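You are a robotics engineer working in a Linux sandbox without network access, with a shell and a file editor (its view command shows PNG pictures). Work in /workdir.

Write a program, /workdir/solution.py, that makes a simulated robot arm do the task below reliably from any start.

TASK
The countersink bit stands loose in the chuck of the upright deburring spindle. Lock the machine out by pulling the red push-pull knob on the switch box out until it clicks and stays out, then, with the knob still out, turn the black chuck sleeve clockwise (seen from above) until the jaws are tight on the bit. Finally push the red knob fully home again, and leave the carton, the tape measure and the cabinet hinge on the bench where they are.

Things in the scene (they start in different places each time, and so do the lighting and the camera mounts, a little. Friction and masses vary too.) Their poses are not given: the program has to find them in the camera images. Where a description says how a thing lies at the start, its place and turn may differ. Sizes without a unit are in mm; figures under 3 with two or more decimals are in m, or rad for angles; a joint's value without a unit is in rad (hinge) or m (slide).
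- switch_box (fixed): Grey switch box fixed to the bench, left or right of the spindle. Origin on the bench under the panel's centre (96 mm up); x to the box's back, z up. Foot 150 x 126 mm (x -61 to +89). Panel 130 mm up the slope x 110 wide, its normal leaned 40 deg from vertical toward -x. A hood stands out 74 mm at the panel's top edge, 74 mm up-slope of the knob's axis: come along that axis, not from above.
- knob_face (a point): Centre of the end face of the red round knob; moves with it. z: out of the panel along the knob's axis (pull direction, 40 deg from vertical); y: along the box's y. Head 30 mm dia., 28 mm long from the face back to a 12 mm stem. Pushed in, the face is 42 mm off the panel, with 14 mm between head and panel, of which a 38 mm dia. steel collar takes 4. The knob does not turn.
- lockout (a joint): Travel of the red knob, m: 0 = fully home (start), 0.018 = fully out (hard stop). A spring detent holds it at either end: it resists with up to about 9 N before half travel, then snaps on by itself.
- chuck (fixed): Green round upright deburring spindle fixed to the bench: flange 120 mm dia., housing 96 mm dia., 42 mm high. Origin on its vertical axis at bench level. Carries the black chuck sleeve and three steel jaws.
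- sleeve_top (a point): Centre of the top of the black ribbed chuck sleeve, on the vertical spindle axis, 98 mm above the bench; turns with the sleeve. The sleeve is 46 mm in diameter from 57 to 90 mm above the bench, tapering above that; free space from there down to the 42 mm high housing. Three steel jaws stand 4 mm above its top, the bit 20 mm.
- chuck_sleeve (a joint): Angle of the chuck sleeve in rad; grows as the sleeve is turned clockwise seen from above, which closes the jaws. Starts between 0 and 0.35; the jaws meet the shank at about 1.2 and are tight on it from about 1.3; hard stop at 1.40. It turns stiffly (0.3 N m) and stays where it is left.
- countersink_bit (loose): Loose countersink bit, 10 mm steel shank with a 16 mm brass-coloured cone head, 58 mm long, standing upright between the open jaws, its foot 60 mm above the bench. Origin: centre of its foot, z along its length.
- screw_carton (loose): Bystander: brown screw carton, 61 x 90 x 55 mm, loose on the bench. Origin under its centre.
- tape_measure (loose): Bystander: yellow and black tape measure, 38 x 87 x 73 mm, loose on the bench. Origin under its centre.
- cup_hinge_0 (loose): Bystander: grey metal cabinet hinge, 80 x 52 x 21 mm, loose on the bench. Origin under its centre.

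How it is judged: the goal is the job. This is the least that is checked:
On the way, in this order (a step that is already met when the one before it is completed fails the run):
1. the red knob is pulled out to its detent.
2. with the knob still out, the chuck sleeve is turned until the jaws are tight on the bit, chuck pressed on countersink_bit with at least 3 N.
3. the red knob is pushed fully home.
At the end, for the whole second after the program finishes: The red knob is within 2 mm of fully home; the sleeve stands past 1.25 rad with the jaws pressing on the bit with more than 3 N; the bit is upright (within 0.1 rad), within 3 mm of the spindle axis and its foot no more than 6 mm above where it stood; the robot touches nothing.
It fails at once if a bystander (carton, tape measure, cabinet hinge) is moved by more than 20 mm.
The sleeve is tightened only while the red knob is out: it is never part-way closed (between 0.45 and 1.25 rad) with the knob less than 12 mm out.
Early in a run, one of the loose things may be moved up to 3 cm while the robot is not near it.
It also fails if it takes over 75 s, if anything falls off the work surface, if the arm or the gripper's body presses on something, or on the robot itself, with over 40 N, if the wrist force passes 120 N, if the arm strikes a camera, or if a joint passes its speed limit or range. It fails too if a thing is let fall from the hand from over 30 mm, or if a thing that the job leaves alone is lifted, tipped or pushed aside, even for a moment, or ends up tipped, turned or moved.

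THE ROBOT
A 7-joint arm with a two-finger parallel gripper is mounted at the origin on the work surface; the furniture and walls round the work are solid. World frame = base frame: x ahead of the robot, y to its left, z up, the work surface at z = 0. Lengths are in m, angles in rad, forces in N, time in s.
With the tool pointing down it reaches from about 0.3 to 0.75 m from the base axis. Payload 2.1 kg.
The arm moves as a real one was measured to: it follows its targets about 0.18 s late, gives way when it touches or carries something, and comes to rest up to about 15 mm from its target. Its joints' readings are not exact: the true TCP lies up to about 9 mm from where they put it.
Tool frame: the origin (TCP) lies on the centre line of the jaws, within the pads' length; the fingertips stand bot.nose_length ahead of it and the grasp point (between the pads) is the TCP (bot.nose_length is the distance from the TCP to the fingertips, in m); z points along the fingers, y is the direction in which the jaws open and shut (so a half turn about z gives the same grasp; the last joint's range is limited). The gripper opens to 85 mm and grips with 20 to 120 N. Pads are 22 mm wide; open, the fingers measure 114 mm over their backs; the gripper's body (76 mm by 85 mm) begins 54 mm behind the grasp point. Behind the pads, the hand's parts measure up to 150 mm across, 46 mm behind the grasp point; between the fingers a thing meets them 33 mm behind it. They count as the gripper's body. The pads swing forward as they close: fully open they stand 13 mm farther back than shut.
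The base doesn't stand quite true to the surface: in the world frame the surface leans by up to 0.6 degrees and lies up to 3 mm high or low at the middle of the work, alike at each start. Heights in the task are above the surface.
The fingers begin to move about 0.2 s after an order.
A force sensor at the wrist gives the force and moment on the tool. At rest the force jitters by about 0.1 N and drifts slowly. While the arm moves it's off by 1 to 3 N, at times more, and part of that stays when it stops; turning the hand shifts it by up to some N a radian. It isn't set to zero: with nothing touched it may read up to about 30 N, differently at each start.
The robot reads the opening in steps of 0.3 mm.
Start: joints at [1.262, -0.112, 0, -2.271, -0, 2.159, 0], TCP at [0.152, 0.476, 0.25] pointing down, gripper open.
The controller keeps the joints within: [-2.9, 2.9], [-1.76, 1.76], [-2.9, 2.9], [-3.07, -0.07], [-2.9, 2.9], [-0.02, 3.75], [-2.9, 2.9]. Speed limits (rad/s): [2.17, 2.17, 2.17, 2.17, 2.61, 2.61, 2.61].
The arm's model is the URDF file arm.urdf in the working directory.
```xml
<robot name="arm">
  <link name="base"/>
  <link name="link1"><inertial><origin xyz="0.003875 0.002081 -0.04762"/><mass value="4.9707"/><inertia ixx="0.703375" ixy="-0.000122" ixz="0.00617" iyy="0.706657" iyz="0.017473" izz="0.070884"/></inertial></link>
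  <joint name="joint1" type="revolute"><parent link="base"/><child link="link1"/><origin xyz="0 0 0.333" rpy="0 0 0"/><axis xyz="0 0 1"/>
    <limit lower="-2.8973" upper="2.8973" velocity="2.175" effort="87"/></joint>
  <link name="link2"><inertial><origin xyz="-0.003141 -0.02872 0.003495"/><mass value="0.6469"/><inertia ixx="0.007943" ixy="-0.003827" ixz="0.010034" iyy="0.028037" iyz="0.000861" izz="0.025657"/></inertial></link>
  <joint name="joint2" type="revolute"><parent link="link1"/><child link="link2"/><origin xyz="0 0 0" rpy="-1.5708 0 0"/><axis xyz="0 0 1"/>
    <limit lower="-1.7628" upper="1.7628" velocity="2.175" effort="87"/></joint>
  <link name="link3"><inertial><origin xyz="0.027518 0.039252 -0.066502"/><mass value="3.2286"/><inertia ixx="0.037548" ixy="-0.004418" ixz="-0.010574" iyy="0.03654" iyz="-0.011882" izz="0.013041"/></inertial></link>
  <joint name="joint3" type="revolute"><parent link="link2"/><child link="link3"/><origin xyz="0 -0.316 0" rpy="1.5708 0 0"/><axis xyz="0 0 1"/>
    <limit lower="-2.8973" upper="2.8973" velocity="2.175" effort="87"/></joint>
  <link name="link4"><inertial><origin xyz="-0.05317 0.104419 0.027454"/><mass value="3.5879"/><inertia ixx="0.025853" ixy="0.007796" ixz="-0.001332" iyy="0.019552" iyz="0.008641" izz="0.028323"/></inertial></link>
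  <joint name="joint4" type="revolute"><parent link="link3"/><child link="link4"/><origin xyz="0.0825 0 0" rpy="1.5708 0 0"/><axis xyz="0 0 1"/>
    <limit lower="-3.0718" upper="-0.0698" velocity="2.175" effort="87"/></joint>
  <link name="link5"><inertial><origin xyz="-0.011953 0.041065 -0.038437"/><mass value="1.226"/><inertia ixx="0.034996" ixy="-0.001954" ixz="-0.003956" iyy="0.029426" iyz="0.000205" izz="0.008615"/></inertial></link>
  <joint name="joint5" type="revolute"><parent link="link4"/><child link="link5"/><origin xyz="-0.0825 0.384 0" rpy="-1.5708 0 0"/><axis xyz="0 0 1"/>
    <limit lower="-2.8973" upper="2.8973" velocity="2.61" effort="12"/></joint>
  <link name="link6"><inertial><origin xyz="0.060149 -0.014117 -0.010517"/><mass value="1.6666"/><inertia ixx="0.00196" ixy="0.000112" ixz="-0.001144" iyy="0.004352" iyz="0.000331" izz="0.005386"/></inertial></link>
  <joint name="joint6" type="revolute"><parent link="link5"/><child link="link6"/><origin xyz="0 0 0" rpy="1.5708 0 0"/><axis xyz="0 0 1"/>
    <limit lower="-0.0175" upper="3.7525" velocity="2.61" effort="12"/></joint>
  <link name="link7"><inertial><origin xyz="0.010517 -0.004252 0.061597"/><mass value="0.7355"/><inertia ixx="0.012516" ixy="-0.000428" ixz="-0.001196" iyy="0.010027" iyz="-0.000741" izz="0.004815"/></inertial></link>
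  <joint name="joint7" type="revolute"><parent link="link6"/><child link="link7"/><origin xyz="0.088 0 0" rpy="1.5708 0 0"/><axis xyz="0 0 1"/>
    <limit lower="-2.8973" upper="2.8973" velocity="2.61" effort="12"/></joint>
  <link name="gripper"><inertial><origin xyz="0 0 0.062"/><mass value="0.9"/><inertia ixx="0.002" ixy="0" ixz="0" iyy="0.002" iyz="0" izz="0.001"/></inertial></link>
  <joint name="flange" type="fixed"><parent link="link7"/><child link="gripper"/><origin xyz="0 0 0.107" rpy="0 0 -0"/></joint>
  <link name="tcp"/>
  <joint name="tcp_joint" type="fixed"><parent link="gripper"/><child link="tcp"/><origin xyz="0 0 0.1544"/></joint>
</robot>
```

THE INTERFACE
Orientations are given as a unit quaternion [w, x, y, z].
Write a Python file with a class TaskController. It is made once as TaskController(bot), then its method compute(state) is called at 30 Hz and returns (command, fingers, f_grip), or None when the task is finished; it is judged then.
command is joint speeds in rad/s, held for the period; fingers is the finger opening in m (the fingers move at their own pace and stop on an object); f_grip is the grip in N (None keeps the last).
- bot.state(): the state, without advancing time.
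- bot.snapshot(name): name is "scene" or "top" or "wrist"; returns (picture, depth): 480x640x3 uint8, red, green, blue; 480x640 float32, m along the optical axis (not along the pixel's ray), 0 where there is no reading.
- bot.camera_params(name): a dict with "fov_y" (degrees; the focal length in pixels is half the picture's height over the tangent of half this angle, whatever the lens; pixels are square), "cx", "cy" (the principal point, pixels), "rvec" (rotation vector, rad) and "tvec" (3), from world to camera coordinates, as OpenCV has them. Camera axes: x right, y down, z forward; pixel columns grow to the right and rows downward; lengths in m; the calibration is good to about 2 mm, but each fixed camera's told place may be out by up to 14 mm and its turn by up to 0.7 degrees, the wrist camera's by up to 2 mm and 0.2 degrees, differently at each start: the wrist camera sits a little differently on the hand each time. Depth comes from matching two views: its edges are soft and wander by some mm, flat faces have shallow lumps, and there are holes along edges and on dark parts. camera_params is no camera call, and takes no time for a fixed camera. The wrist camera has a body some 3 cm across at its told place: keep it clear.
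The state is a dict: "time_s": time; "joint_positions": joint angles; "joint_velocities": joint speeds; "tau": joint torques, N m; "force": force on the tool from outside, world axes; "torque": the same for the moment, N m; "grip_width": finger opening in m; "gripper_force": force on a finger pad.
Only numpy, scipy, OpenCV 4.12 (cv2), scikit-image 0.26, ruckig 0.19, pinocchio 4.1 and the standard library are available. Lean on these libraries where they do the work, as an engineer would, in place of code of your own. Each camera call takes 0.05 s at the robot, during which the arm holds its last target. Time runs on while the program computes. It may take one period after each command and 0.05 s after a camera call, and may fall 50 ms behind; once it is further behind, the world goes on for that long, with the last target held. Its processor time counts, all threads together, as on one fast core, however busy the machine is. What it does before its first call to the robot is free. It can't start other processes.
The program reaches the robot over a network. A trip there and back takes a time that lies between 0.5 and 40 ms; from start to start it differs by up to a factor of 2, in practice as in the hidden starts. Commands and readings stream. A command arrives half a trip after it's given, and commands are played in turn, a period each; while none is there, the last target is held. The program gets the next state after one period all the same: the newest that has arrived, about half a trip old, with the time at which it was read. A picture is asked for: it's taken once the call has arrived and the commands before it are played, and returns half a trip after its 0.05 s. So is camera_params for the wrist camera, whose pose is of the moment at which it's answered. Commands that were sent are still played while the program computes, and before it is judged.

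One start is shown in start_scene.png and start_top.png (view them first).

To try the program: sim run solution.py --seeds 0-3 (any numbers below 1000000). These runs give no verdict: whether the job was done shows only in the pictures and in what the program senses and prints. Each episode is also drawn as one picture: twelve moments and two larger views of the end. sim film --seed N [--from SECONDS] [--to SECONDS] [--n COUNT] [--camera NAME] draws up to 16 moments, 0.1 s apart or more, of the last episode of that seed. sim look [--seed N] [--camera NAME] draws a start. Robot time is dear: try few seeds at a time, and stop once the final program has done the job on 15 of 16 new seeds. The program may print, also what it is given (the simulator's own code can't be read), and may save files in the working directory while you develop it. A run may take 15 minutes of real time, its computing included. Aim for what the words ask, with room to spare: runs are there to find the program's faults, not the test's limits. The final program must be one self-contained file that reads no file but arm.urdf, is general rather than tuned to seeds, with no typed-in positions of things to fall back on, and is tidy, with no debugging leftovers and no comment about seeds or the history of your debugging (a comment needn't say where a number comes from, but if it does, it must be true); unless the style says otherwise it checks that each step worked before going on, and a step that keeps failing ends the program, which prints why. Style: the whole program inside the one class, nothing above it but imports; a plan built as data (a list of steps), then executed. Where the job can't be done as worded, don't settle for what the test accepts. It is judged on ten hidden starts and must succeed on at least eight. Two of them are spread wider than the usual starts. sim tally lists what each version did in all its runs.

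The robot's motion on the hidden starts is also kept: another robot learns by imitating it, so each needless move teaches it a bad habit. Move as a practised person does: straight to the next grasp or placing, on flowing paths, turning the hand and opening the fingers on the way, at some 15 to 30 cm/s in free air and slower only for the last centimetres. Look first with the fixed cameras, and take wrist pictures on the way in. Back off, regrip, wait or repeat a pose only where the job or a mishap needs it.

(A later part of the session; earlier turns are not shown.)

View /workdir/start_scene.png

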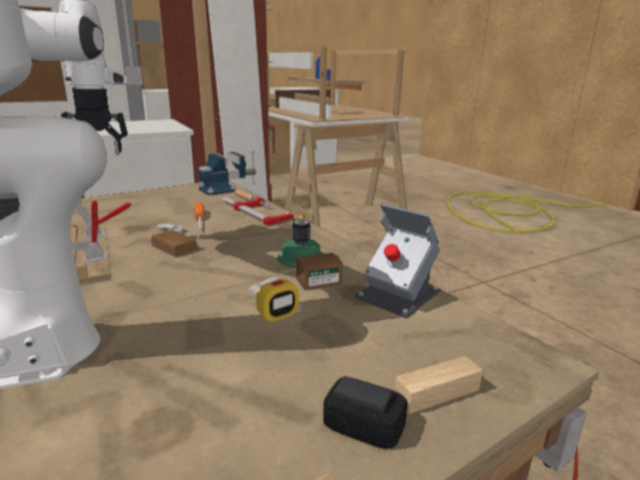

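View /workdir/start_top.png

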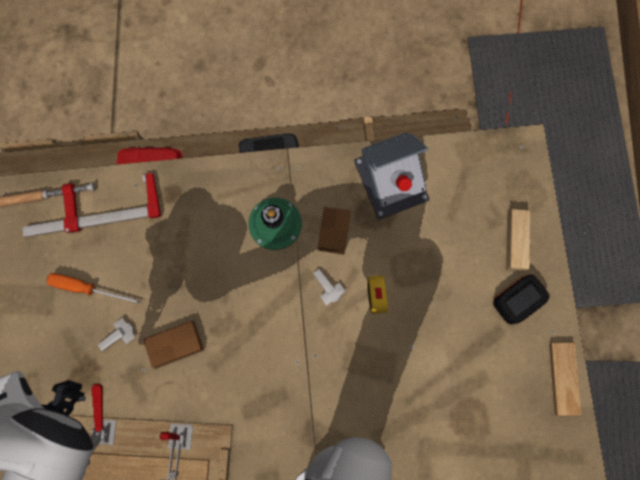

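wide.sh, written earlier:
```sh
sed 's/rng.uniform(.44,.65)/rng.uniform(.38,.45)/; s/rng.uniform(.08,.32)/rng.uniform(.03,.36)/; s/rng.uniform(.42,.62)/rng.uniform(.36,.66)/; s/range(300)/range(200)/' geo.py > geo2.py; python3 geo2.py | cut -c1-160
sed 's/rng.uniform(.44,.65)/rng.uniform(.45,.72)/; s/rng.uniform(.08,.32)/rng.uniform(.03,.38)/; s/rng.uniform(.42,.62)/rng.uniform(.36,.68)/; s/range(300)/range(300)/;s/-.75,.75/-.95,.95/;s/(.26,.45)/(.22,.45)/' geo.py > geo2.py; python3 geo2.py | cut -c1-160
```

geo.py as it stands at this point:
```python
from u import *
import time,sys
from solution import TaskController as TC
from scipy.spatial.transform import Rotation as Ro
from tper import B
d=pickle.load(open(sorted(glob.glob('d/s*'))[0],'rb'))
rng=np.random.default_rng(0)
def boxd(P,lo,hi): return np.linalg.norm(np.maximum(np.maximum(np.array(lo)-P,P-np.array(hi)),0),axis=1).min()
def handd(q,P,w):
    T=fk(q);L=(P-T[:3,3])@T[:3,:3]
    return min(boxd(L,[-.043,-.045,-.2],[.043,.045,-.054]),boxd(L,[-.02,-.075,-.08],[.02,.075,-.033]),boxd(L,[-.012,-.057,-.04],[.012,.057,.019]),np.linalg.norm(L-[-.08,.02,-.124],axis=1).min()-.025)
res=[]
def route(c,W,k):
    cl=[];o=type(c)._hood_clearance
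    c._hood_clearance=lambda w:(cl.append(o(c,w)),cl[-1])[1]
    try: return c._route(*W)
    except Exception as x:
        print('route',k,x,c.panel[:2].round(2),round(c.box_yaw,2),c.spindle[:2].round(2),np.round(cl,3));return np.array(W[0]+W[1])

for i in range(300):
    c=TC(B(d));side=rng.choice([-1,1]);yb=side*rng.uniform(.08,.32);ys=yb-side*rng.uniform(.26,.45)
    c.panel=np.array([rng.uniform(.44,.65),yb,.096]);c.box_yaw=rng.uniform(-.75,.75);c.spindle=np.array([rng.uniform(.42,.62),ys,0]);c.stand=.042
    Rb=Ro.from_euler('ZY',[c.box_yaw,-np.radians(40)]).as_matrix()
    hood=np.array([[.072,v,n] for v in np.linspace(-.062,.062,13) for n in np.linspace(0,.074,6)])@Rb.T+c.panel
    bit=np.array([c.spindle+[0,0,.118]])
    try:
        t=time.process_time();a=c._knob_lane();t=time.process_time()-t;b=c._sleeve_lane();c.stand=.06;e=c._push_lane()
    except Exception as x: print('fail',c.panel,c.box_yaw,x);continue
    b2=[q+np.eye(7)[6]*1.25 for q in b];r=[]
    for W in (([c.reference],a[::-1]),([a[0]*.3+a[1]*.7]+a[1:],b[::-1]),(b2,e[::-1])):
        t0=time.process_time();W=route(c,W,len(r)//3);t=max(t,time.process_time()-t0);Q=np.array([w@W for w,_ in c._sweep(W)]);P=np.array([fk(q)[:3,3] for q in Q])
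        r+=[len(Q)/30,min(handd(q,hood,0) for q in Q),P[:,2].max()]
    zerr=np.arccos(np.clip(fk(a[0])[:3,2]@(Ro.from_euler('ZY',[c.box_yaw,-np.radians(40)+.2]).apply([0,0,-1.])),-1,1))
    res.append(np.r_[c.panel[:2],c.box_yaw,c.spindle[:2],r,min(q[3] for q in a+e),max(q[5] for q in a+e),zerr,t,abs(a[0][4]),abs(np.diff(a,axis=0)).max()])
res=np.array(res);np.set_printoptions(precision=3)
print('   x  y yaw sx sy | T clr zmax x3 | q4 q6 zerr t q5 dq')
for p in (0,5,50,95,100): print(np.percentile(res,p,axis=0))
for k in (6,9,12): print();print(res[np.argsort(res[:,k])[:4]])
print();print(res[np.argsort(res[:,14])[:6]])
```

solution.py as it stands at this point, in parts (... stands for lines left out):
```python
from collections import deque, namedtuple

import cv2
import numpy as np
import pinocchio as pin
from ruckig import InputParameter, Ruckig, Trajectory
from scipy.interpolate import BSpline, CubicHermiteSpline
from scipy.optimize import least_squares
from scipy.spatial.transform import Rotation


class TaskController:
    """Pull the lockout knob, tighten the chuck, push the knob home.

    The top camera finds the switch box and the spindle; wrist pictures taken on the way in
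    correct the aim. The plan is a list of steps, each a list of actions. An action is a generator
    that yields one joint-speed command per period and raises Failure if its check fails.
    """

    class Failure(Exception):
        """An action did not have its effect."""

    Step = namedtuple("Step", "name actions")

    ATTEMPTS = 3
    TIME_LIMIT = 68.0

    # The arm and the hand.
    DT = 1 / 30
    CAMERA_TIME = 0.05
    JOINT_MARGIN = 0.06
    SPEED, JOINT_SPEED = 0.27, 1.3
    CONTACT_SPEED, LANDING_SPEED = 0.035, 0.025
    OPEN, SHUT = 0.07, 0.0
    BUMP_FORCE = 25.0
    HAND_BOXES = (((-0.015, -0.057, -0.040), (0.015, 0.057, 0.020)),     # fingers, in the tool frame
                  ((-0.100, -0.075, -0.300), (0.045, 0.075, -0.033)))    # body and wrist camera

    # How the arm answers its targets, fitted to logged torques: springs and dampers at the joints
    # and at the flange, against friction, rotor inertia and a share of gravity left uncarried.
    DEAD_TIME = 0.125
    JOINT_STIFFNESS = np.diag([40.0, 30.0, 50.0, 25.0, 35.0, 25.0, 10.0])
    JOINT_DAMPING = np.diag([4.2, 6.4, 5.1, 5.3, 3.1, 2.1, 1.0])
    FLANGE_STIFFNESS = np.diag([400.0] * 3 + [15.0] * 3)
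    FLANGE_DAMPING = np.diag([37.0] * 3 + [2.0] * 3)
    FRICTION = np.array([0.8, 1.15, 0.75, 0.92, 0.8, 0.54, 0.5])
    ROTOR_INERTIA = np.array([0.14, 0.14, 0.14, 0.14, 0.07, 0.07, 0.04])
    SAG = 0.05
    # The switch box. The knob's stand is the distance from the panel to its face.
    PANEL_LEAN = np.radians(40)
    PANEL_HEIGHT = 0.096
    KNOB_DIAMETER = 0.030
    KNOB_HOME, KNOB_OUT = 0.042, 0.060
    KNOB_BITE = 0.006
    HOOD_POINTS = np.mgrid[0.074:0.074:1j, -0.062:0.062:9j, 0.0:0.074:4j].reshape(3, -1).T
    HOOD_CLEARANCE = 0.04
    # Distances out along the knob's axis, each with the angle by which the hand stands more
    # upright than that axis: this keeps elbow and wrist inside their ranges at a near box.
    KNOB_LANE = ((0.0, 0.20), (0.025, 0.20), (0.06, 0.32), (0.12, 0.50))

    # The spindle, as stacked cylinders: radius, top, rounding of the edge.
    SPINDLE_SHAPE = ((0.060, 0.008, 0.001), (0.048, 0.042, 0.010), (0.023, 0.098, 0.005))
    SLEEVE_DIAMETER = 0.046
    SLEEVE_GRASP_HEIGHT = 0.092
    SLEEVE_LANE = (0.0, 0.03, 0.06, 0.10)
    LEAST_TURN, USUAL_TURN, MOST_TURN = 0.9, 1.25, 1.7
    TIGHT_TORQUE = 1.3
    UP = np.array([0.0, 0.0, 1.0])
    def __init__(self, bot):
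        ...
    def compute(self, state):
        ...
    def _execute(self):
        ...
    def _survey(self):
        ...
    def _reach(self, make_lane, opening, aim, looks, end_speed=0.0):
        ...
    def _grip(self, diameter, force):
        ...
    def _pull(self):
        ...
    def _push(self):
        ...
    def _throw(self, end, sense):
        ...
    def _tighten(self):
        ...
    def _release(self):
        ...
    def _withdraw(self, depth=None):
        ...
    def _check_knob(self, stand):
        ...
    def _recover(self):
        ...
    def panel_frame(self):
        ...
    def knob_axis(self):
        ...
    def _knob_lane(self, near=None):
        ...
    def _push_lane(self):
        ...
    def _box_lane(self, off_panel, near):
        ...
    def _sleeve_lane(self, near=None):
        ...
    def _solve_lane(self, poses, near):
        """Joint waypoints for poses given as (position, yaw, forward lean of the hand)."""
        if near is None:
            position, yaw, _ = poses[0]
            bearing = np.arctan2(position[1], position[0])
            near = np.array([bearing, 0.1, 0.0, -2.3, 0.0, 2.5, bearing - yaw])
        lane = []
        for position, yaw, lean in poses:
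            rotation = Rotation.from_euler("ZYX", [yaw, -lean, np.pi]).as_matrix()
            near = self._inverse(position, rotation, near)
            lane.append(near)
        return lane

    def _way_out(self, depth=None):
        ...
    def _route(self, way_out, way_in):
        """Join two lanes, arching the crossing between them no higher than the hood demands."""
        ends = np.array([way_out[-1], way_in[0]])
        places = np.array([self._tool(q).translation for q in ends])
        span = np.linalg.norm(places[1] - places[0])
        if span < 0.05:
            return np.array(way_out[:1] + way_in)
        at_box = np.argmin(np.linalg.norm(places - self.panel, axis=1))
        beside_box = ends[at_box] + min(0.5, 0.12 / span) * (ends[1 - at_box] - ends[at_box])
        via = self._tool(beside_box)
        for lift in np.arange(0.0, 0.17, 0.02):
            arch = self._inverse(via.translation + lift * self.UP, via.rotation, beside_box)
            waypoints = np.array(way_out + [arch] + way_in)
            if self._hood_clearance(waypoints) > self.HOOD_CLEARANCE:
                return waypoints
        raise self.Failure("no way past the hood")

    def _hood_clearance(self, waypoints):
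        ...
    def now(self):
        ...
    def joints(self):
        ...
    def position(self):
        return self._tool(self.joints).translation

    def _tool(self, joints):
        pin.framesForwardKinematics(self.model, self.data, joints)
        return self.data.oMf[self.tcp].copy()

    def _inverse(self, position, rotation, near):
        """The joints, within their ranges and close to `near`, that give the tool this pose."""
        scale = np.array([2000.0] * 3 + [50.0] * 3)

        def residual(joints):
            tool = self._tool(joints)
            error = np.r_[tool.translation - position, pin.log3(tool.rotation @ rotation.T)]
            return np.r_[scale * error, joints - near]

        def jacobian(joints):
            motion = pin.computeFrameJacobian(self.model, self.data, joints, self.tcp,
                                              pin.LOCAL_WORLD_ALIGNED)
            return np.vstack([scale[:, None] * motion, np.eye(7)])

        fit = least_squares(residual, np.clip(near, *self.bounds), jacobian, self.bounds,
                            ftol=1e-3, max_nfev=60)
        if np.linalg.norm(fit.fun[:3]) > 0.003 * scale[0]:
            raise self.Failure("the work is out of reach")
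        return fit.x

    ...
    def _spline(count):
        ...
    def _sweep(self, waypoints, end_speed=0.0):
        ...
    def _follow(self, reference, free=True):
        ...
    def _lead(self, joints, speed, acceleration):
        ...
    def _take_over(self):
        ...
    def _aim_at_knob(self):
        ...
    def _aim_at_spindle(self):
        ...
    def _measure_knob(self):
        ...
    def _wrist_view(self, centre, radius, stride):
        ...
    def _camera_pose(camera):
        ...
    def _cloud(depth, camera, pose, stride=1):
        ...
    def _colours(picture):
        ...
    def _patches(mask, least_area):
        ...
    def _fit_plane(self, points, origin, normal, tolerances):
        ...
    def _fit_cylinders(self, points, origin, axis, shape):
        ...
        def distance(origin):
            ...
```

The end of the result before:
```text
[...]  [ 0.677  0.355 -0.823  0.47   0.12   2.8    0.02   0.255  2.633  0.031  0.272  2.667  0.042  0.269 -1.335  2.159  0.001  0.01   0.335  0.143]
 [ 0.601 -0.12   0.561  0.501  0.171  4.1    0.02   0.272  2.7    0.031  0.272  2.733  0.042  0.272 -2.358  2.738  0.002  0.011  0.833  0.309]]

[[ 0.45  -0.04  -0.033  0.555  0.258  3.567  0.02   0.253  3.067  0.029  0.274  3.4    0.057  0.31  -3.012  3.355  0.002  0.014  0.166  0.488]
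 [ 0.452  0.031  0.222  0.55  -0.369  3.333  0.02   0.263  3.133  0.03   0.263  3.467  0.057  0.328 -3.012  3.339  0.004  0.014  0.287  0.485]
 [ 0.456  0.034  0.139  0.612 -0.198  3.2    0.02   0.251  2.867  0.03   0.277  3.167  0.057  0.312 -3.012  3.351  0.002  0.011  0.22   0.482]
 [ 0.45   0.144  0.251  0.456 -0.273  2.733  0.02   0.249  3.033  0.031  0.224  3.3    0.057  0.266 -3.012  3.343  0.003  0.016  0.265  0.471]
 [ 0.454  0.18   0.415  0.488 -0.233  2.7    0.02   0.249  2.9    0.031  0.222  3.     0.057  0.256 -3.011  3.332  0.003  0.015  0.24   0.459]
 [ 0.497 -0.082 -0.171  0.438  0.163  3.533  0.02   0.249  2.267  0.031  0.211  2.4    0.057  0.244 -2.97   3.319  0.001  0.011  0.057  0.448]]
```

```bash
cd /workdir; export OMP_NUM_THREADS=1
python3 - <<'E'
s=open('solution.py').read()
def rep(a,b):
    global s
    assert a in s,a
    s=s.replace(a,b)
rep('''    def _inverse(self, position, rotation, near):
        """The joints, within their ranges and close to `near`, that give the tool this pose."""
        scale = np.array([2000.0] * 3 + [50.0] * 3)
''','''    def _inverse(self, position, rotation, near, firmness):
        """The joints, within their ranges and close to `near`, that give the tool this pose.

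        `firmness` weighs the hand's orientation against joint travel; its pitch gives most easily.
        """
        scale = block_diag(2000.0 * np.eye(3), firmness * np.diag([1.0, 0.25, 1.0]) @ rotation.T)
''')
rep("np.r_[scale * error, joints - near]","np.r_[scale @ error, joints - near]")
rep("np.vstack([scale[:, None] * motion, np.eye(7)])","np.vstack([scale @ motion, np.eye(7)])")
rep("np.linalg.norm(fit.fun[:3]) > 0.003 * scale[0]","np.linalg.norm(self._tool(fit.x).translation - position) > 0.003")
rep("from scipy.optimize","from scipy.linalg import block_diag\nfrom scipy.optimize")
rep("for position, yaw, lean in poses:","for (position, yaw, lean), firmness in zip(poses, self.LANE_FIRMNESS):")
rep("self._inverse(position, rotation, near)\n","self._inverse(position, rotation, near, firmness)\n")
rep('''        for lift in np.arange(0.0, 0.17, 0.02):
            arch = self._inverse(via.translation + lift * self.UP, via.rotation, beside_box)
            waypoints = np.array(way_out + [arch] + way_in)
            if self._hood_clearance(waypoints) > self.HOOD_CLEARANCE:
                return waypoints
''','''        for gap, lift in product(self.HOOD_GAPS, np.arange(0.0, 0.17, 0.02)):
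            arch = self._inverse(via.translation + lift * self.UP, via.rotation, beside_box,
                                 self.LANE_FIRMNESS[-1])
            waypoints = np.array(way_out + [arch] + way_in)
            if self._hood_clearance(waypoints) > gap:
                return waypoints
''')
rep("    HOOD_CLEARANCE = 0.04\n","    HOOD_GAPS = (0.04, 0.03, 0.02)           # wanted when passing the hood, best first\n")
rep("namedtuple\n\n","namedtuple\nfrom itertools import product\n\n")
rep('''    BUMP_FORCE = 25.0
''','''    BUMP_FORCE = 25.0
    LANE_FIRMNESS = (50.0, 40.0, 12.0, 6.0)  # of the orientation at a lane's waypoints, inmost first
''')
rep('''    that yields one joint-speed command per period and raises Failure if its check fails.
''','''    that yields one joint-speed command per period and raises Failure if its check fails.
    A lane is a short row of joint waypoints leading straight out from the knob or the sleeve.
''')
open('solution.py','w').write(s)
g=open('geo.py').read()
g=g.replace("np.round(cl,3)","round(max(cl),3)")
g=g.replace("print();print(res[np.argsort(res[:,14])[:6]])","print();print(res[np.argsort(-res[:,-1])[:5]])")
g=g.replace("[-.043,-.045,-.2],[.043,.045,-.054]","[-.043,-.045,-.2],[.043,.045,-.054]")
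open('geo.py','w').write(g)
E
sh wide.sh; python3 geo.py
```

```text
route 0 no way past the hood [0.38 0.08] -0.19 [ 0.5  -0.33] 0.017
   x  y yaw sx sy | T clr zmax x3 | q4 q6 zerr t q5 dq
[ 0.38  -0.358 -0.74   0.36  -0.387  2.     0.003  0.249  2.233  0.009  0.21   2.2    0.032  0.241 -3.012  2.304  0.003  0.008  0.013  0.155]
[ 0.382 -0.323 -0.651  0.381 -0.303  2.133  0.015  0.249  2.533  0.025  0.214  2.598  0.043  0.244 -3.012  2.414  0.012  0.01   0.078  0.169]
[ 0.415  0.074  0.097  0.514 -0.049  3.75   0.018  0.27   3.067  0.03   0.276  3.133  0.051  0.276 -2.995  2.983  0.047  0.015  0.87   0.286]
[ 0.447  0.324  0.653  0.641  0.275  4.9    0.019  0.358  4.368  0.03   0.354  4.467  0.057  0.427 -2.375  3.692  0.084  0.023  1.078  0.826]
[ 0.449  0.35   0.746  0.658  0.357  5.3    0.02   0.426  4.933  0.034  0.427  5.633  0.06   0.528 -2.204  3.692  0.288  0.073  1.22   0.993]

[[ 0.38  -0.039 -0.026  0.542  0.285  3.2    0.003  0.27   2.967  0.009  0.273  3.1    0.032  0.297 -3.012  2.845  0.288  0.009  0.116  0.3  ]
 [ 0.386 -0.043 -0.25   0.565  0.252  3.133  0.005  0.259  2.867  0.011  0.274  2.967  0.034  0.297 -3.012  2.892  0.252  0.009  0.242  0.301]
 [ 0.384  0.088  0.339  0.386 -0.245  2.8    0.006  0.268  2.5    0.012  0.225  2.567  0.035  0.258 -3.012  2.928  0.237  0.01   0.096  0.305]
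 [ 0.381 -0.039  0.387  0.514  0.357  3.467  0.008  0.289  3.3    0.014  0.289  3.633  0.047  0.338 -3.012  2.874  0.203  0.016  0.406  0.271]]

[[ 0.38  -0.039 -0.026  0.542  0.285  3.2    0.003  0.27   2.967  0.009  0.273  3.1    0.032  0.297 -3.012  2.845  0.288  0.009  0.116  0.3  ]
 [ 0.386 -0.043 -0.25   0.565  0.252  3.133  0.005  0.259  2.867  0.011  0.274  2.967  0.034  0.297 -3.012  2.892  0.252  0.009  0.242  0.301]
 [ 0.384  0.088  0.339  0.386 -0.245  2.8    0.006  0.268  2.5    0.012  0.225  2.567  0.035  0.258 -3.012  2.928  0.237  0.01   0.096  0.305]
 [ 0.381 -0.039  0.387  0.514  0.357  3.467  0.008  0.289  3.3    0.014  0.289  3.633  0.047  0.338 -3.012  2.874  0.203  0.016  0.406  0.271]]

[[ 0.38  -0.039 -0.026  0.542  0.285  3.2    0.003  0.27   2.967  0.009  0.273  3.1    0.032  0.297 -3.012  2.845  0.288  0.009  0.116  0.3  ]
 [ 0.386 -0.043 -0.25   0.565  0.252  3.133  0.005  0.259  2.867  0.011  0.274  2.967  0.034  0.297 -3.012  2.892  0.252  0.009  0.242  0.301]
 [ 0.384  0.088  0.339  0.386 -0.245  2.8    0.006  0.268  2.5    0.012  0.225  2.567  0.035  0.258 -3.012  2.928  0.237  0.01   0.096  0.305]
 [ 0.388 -0.168 -0.14   0.36   0.195  5.267  0.017  0.359  3.867  0.029  0.31   4.733  0.036  0.371 -3.012  3.692  0.062  0.031  0.447  0.653]]

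[[ 0.437 -0.052 -0.152  0.448  0.355  4.933  0.018  0.304  4.467  0.025  0.305  3.367  0.053  0.301 -3.012  3.334  0.025  0.014  0.028  0.993]
 [ 0.431  0.079  0.102  0.63  -0.235  4.4    0.018  0.309  4.6    0.025  0.355  3.467  0.051  0.337 -3.012  3.374  0.035  0.018  0.079  0.947]
 [ 0.433  0.035  0.171  0.457 -0.308  4.5    0.017  0.322  4.067  0.025  0.304  2.767  0.045  0.27  -3.012  3.427  0.052  0.021  0.107  0.931]
 [ 0.436 -0.103 -0.252  0.434  0.267  4.733  0.019  0.286  3.967  0.027  0.287  2.767  0.049  0.259 -3.012  3.362  0.012  0.011  0.043  0.903]
 [ 0.413  0.16   0.619  0.59  -0.266  3.9    0.016  0.332  4.367  0.029  0.33   4.633  0.06   0.431 -3.012  3.652  0.079  0.015  0.549  0.893]]
   x  y yaw sx sy | T clr zmax x3 | q4 q6 zerr t q5 dq
[ 0.45  -0.378 -0.938  0.36  -0.4    2.033  0.016  0.249  1.833  0.028  0.206  1.933  0.024  0.238 -3.012  2.069  0.004  0.006  0.001  0.097]
[ 0.456 -0.347 -0.873  0.384 -0.273  2.398  0.017  0.249  2.1    0.028  0.208  2.133  0.043  0.24  -2.994  2.295  0.006  0.008  0.056  0.122]
[ 0.584  0.042  0.12   0.525 -0.029  3.267  0.019  0.249  2.633  0.03   0.231  2.7    0.056  0.252 -2.408  2.905  0.018  0.012  0.526  0.196]
[ 0.709  0.346  0.827  0.663  0.304  4.968  0.02   0.285  3.167  0.03   0.283  3.267  0.057  0.289 -1.739  3.21   0.062  0.016  0.984  0.292]
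[ 0.719  0.371  0.946  0.678  0.401  5.5    0.02   0.322  4.167  0.032  0.326  4.5    0.058  0.415 -1.164  3.63   0.082  0.053  1.097  0.817]

[[ 0.456  0.151  0.119  0.634 -0.198  2.967  0.016  0.275  3.633  0.028  0.326  3.2    0.057  0.29  -3.012  3.218  0.082  0.014  0.846  0.817]
 [ 0.474 -0.044 -0.317  0.579  0.219  3.633  0.016  0.281  3.033  0.028  0.292  2.7    0.057  0.277 -3.012  3.249  0.082  0.011  0.884  0.811]
 [ 0.467  0.092  0.429  0.388 -0.217  3.267  0.016  0.307  2.8    0.028  0.251  2.4    0.057  0.247 -3.012  3.248  0.081  0.014  0.897  0.811]
 [ 0.451  0.203  0.315  0.606 -0.211  2.8    0.016  0.268  3.533  0.028  0.299  3.2    0.057  0.279 -3.012  3.205  0.077  0.013  0.65   0.803]]

[[ 0.471  0.206  0.513  0.399 -0.158  2.5    0.016  0.251  2.5    0.028  0.214  2.5    0.056  0.244 -3.012  3.163  0.07   0.01   0.644  0.333]
 [ 0.456  0.151  0.119  0.634 -0.198  2.967  0.016  0.275  3.633  0.028  0.326  3.2    0.057  0.29  -3.012  3.218  0.082  0.014  0.846  0.817]
 [ 0.48  -0.176 -0.177  0.36   0.168  3.8    0.016  0.249  2.467  0.028  0.211  2.733  0.056  0.243 -2.993  3.116  0.074  0.014  0.818  0.305]
 [ 0.474 -0.044 -0.317  0.579  0.219  3.633  0.016  0.281  3.033  0.028  0.292  2.7    0.057  0.277 -3.012  3.249  0.082  0.011  0.884  0.811]]

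[[ 0.647  0.33  -0.616  0.636  0.102  2.633  0.02   0.249  2.567  0.03   0.296  2.467  0.024  0.256 -1.739  2.397  0.009  0.053  0.5    0.115]
 [ 0.597  0.358 -0.528  0.585  0.123  2.4    0.02   0.249  2.567  0.03   0.296  2.5    0.034  0.268 -1.881  2.451  0.011  0.029  0.552  0.121]
 [ 0.549  0.135 -0.499  0.388 -0.193  2.667  0.018  0.249  2.8    0.03   0.271  2.767  0.041  0.259 -2.528  2.739  0.03   0.014  0.929  0.175]
 [ 0.454 -0.04   0.49   0.524  0.345  3.467  0.017  0.284  3.1    0.03   0.28   3.233  0.042  0.27  -2.954  2.89   0.048  0.011  1.087  0.246]]

[[ 0.456  0.151  0.119  0.634 -0.198  2.967  0.016  0.275  3.633  0.028  0.326  3.2    0.057  0.29  -3.012  3.218  0.082  0.014  0.846  0.817]
 [ 0.467  0.092  0.429  0.388 -0.217  3.267  0.016  0.307  2.8    0.028  0.251  2.4    0.057  0.247 -3.012  3.248  0.081  0.014  0.897  0.811]
 [ 0.474 -0.044 -0.317  0.579  0.219  3.633  0.016  0.281  3.033  0.028  0.292  2.7    0.057  0.277 -3.012  3.249  0.082  0.011  0.884  0.811]
 [ 0.451  0.203  0.315  0.606 -0.211  2.8    0.016  0.268  3.533  0.028  0.299  3.2    0.057  0.279 -3.012  3.205  0.077  0.013  0.65   0.803]
 [ 0.454  0.124  0.595  0.652 -0.105  3.233  0.016  0.316  3.1    0.028  0.304  2.8    0.057  0.289 -3.012  3.222  0.074  0.015  1.011  0.8  ]]
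   x  y yaw sx sy | T clr zmax x3 | q4 q6 zerr t q5 dq
[ 0.44  -0.319 -0.74   0.42  -0.354  2.1    0.016  0.249  2.     0.027  0.207  2.033  0.04   0.238 -3.012  2.37   0.003  0.007  0.     0.116]
[ 0.445 -0.298 -0.689  0.435 -0.259  2.332  0.016  0.249  2.232  0.028  0.209  2.267  0.044  0.241 -3.012  2.473  0.009  0.009  0.046  0.137]
[ 0.544  0.088  0.094  0.523 -0.018  3.033  0.019  0.249  2.7    0.03   0.258  2.767  0.055  0.256 -2.579  2.985  0.027  0.013  0.669  0.219]
[ 0.641  0.297  0.653  0.61   0.279  4.635  0.02   0.284  3.167  0.03   0.283  3.235  0.057  0.287 -2.113  3.254  0.069  0.017  1.021  0.364]
[ 0.649  0.314  0.747  0.619  0.357  4.967  0.02   0.326  3.8    0.032  0.318  4.467  0.057  0.395 -1.802  3.663  0.082  0.025  1.092  0.817]

[[ 0.441  0.199  0.249  0.573 -0.221  2.8    0.016  0.269  3.667  0.028  0.307  3.2    0.057  0.277 -3.012  3.211  0.082  0.012  0.801  0.813]
 [ 0.445  0.163  0.094  0.591 -0.204  2.9    0.016  0.289  3.667  0.028  0.318  3.167  0.056  0.28  -3.012  3.272  0.081  0.016  0.913  0.815]
 [ 0.469  0.086  0.442  0.45  -0.215  3.267  0.016  0.31   2.8    0.028  0.274  2.433  0.057  0.254 -3.012  3.264  0.079  0.014  0.944  0.738]
 [ 0.455  0.111  0.553  0.547 -0.163  3.3    0.016  0.313  2.933  0.028  0.289  2.567  0.057  0.267 -3.012  3.291  0.076  0.015  0.987  0.817]]

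[[ 0.442  0.081  0.175  0.539 -0.328  2.9    0.019  0.252  3.133  0.027  0.264  3.567  0.051  0.311 -3.012  3.335  0.012  0.01   0.011  0.357]
 [ 0.475 -0.197 -0.532  0.467  0.222  3.9    0.016  0.249  2.733  0.028  0.221  2.767  0.056  0.252 -3.012  3.138  0.073  0.011  0.734  0.285]
 [ 0.441  0.199  0.249  0.573 -0.221  2.8    0.016  0.269  3.667  0.028  0.307  3.2    0.057  0.277 -3.012  3.211  0.082  0.012  0.801  0.813]
 [ 0.497  0.124  0.099  0.549 -0.285  2.8    0.016  0.249  3.067  0.028  0.277  3.     0.056  0.27  -3.012  3.134  0.073  0.011  0.761  0.285]]

[[ 0.645  0.255 -0.121  0.618 -0.112  2.733  0.019  0.249  2.733  0.03   0.261  2.767  0.04   0.253 -2.265  2.88   0.02   0.011  0.455  0.172]
 [ 0.613  0.199 -0.1    0.589 -0.107  2.733  0.018  0.249  2.5    0.03   0.25   2.567  0.042  0.255 -2.469  2.966  0.031  0.014  0.557  0.182]
 [ 0.623  0.111 -0.266  0.517 -0.198  2.967  0.018  0.249  2.5    0.03   0.211  2.567  0.042  0.244 -2.496  2.95   0.034  0.013  0.63   0.184]
 [ 0.613 -0.174  0.271  0.587  0.175  4.2    0.018  0.271  2.8    0.03   0.277  2.8    0.042  0.267 -2.43   2.871  0.031  0.012  0.698  0.167]]

[[ 0.455  0.111  0.553  0.547 -0.163  3.3    0.016  0.313  2.933  0.028  0.289  2.567  0.057  0.267 -3.012  3.291  0.076  0.015  0.987  0.817]
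 [ 0.445  0.163  0.094  0.591 -0.204  2.9    0.016  0.289  3.667  0.028  0.318  3.167  0.056  0.28  -3.012  3.272  0.081  0.016  0.913  0.815]
 [ 0.441  0.199  0.249  0.573 -0.221  2.8    0.016  0.269  3.667  0.028  0.307  3.2    0.057  0.277 -3.012  3.211  0.082  0.012  0.801  0.813]
 [ 0.44  -0.087 -0.026  0.542  0.238  4.567  0.017  0.326  3.8    0.028  0.318  4.467  0.055  0.395 -3.012  3.663  0.054  0.018  0.267  0.764]
 [ 0.469  0.086  0.442  0.45  -0.215  3.267  0.016  0.31   2.8    0.028  0.274  2.433  0.057  0.254 -3.012  3.264  0.079  0.014  0.944  0.738]]
```

```bash
cd /workdir; export OMP_NUM_THREADS=1
python3 - <<'E'
s=open('solution.py').read()
def rep(a,b):
    global s
    assert a in s,a
    s=s.replace(a,b)
rep('''near, firmness):
        """The joints, within their ranges and close to `near`, that give the tool this pose.

        `firmness` weighs the hand's orientation against joint travel; its pitch gives most easily.
        """
        scale = block_diag(2000.0 * np.eye(3), firmness * np.diag([1.0, 0.25, 1.0]) @ rotation.T)
''','''near, slack):
        """The joints, within their ranges and close to `near`, that give the tool this pose.

        `slack` trades pose error against joint travel; the hand's pitch gives most easily.
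        """
        scale = block_diag(np.eye(3) / slack[0], np.diag([1.0, 0.25, 1.0]) @ rotation.T / slack[1])
''')
rep("np.linalg.norm(self._tool(fit.x).translation - position) > 0.003","np.linalg.norm(fit.fun[:6]) > 6.0")
rep("firmness in zip(poses, self.LANE_FIRMNESS)","slack in zip(poses, self.LANE_SLACK)")
rep("near, firmness)\n","near, slack)\n")
rep("self.LANE_FIRMNESS[-1])","self.LANE_SLACK[2])")
rep('''    LANE_FIRMNESS = (50.0, 40.0, 12.0, 6.0)  # of the orientation at a lane's waypoints, inmost first
''','''    # Per waypoint of a lane, inmost first: the errors of position and of orientation that are
    # worth a radian of joint travel.
    LANE_SLACK = ((0.0005, 0.02), (0.001, 0.025), (0.02, 0.08), (0.07, 0.16))
''')
open('solution.py','w').write(s)
E
sh wide.sh | grep -v '^$' | awk 'NR<12 || (NR>18&&NR<34)'; python3 geo.py
```

```text
route 0 no way past the hood [0.4  0.15] 0.14 [ 0.46 -0.22] 0.011
route 1 no way past the hood [0.4  0.15] 0.14 [ 0.46 -0.22] 0.005
route 0 no way past the hood [0.38 0.16] 0.48 [ 0.48 -0.27] 0.007
route 1 no way past the hood [0.38 0.16] 0.48 [ 0.48 -0.27] 0.012
route 0 no way past the hood [ 0.39 -0.17] -0.14 [0.36 0.2 ] 0.011
route 1 no way past the hood [ 0.39 -0.17] -0.14 [0.36 0.2 ] 0.009
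route 0 no way past the hood [0.43 0.03] 0.17 [ 0.46 -0.31] 0.005
route 1 no way past the hood [0.43 0.03] 0.17 [ 0.46 -0.31] 0.003
route 0 no way past the hood [0.41 0.08] 0.02 [ 0.42 -0.22] 0.018
route 1 no way past the hood [0.41 0.08] 0.02 [ 0.42 -0.22] 0.012
route 0 no way past the hood [0.4  0.16] 0.23 [ 0.44 -0.15] 0.012
route 1 no way past the hood [0.41 0.07] 0.44 [ 0.5  -0.28] 0.019
route 0 no way past the hood [0.38 0.19] 0.25 [ 0.59 -0.23] 0.012
route 1 no way past the hood [0.38 0.19] 0.25 [ 0.59 -0.23] 0.011
route 0 no way past the hood [ 0.42 -0.12] -0.09 [0.56 0.27] 0.007
route 1 no way past the hood [ 0.42 -0.12] -0.09 [0.56 0.27] 0.003
route 0 no way past the hood [0.43 0.08] 0.31 [ 0.56 -0.23] 0.004
route 1 no way past the hood [0.43 0.08] 0.31 [ 0.56 -0.23] 0.001
route 0 no way past the hood [0.39 0.2 ] 0.4 [ 0.4  -0.18] 0.009
route 1 no way past the hood [0.39 0.2 ] 0.4 [ 0.4  -0.18] 0.016
route 0 no way past the hood [0.38 0.14] 0.09 [ 0.62 -0.22] 0.014
route 1 no way past the hood [0.38 0.14] 0.09 [ 0.62 -0.22] 0.012
   x  y yaw sx sy | T clr zmax x3 | q4 q6 zerr t q5 dq
[ 0.38  -0.358 -0.74   0.36  -0.387  2.     0.     0.249  2.1    0.     0.195  2.2    0.032  0.232 -3.012  2.304  0.003  0.006  0.013  0.158]
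[ 0.382 -0.323 -0.651  0.381 -0.303  2.132  0.     0.249  2.467  0.     0.202  2.533  0.042  0.237 -3.012  2.414  0.012  0.006  0.078  0.171]
[ 0.415  0.074  0.097  0.514 -0.049  3.383  0.017  0.252  3.033  0.03   0.274  3.133  0.05   0.275 -2.972  2.983  0.047  0.008  0.87   0.226]
   x  y yaw sx sy | T clr zmax x3 | q4 q6 zerr t q5 dq
[ 0.44  -0.319 -0.74   0.42  -0.354  2.067  0.016  0.249  1.967  0.023  0.202  2.     0.041  0.234 -3.012  2.37   0.003  0.004  0.     0.12 ]
[ 0.445 -0.298 -0.689  0.435 -0.259  2.3    0.016  0.249  2.2    0.028  0.204  2.267  0.044  0.237 -2.999  2.473  0.009  0.006  0.046  0.138]
[ 0.544  0.088  0.094  0.523 -0.018  3.     0.019  0.249  2.7    0.03   0.258  2.733  0.055  0.25  -2.574  2.985  0.027  0.007  0.669  0.202]
[ 0.641  0.297  0.653  0.61   0.279  4.637  0.02   0.29   3.167  0.03   0.285  3.233  0.057  0.286 -2.112  3.225  0.069  0.01   1.021  0.262]
[ 0.649  0.314  0.747  0.619  0.357  4.967  0.02   0.309  3.367  0.032  0.318  4.133  0.057  0.337 -1.802  3.517  0.082  0.022  1.092  0.426]

[[ 0.441  0.199  0.249  0.573 -0.221  2.4    0.016  0.249  3.067  0.028  0.288  3.167  0.048  0.265 -3.012  3.156  0.082  0.014  0.801  0.207]
 [ 0.445  0.163  0.094  0.591 -0.204  2.5    0.016  0.249  2.933  0.023  0.278  3.1    0.045  0.269 -3.012  3.115  0.081  0.022  0.913  0.219]
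 [ 0.469  0.086  0.442  0.45  -0.215  2.933  0.016  0.286  2.233  0.028  0.205  2.367  0.057  0.244 -3.012  3.099  0.079  0.014  0.944  0.19 ]
 [ 0.455  0.111  0.553  0.547 -0.163  2.9    0.016  0.298  2.367  0.028  0.242  2.5    0.057  0.257 -3.012  3.072  0.076  0.015  0.987  0.215]]

[[ 0.445  0.163  0.094  0.591 -0.204  2.5    0.016  0.249  2.933  0.023  0.278  3.1    0.045  0.269 -3.012  3.115  0.081  0.022  0.913  0.219]
 [ 0.442  0.081  0.175  0.539 -0.328  2.967  0.019  0.249  3.2    0.027  0.27   3.567  0.051  0.306 -3.012  3.335  0.012  0.011  0.011  0.426]
 [ 0.475 -0.197 -0.532  0.467  0.222  3.8    0.016  0.249  2.633  0.028  0.205  2.733  0.056  0.242 -2.958  3.138  0.073  0.006  0.734  0.233]
 [ 0.441  0.199  0.249  0.573 -0.221  2.4    0.016  0.249  3.067  0.028  0.288  3.167  0.048  0.265 -3.012  3.156  0.082  0.014  0.801  0.207]]

[[ 0.641 -0.122  0.325  0.616  0.25   4.033  0.019  0.268  2.867  0.03   0.278  2.9    0.041  0.269 -2.395  2.896  0.028  0.008  0.607  0.158]
 [ 0.5   -0.155  0.402  0.424  0.249  4.     0.018  0.28   3.     0.03   0.269  3.067  0.041  0.271 -2.673  2.773  0.034  0.006  1.012  0.197]
 [ 0.582  0.159 -0.206  0.486 -0.135  2.733  0.018  0.249  2.567  0.029  0.205  2.433  0.042  0.238 -2.573  2.927  0.04   0.008  0.793  0.172]
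 [ 0.613  0.312 -0.071  0.578 -0.013  2.5    0.019  0.249  2.433  0.03   0.216  2.567  0.042  0.247 -2.26   2.856  0.021  0.009  0.497  0.162]]

[[ 0.442  0.081  0.175  0.539 -0.328  2.967  0.019  0.249  3.2    0.027  0.27   3.567  0.051  0.306 -3.012  3.335  0.012  0.011  0.011  0.426]
 [ 0.441 -0.108 -0.476  0.504  0.279  3.467  0.016  0.249  2.8    0.029  0.224  3.1    0.057  0.268 -3.012  3.224  0.076  0.012  0.521  0.414]
 [ 0.44  -0.087 -0.026  0.542  0.238  3.633  0.017  0.272  3.     0.028  0.284  4.133  0.057  0.337 -3.012  3.517  0.054  0.012  0.267  0.384]
 [ 0.443  0.145  0.47   0.603 -0.123  2.767  0.016  0.268  2.733  0.029  0.269  2.967  0.054  0.274 -3.012  3.254  0.073  0.013  0.427  0.351]
 [ 0.44   0.158  0.198  0.48  -0.264  2.567  0.016  0.249  3.033  0.029  0.258  3.167  0.055  0.257 -3.012  3.259  0.07   0.011  0.377  0.338]]
```

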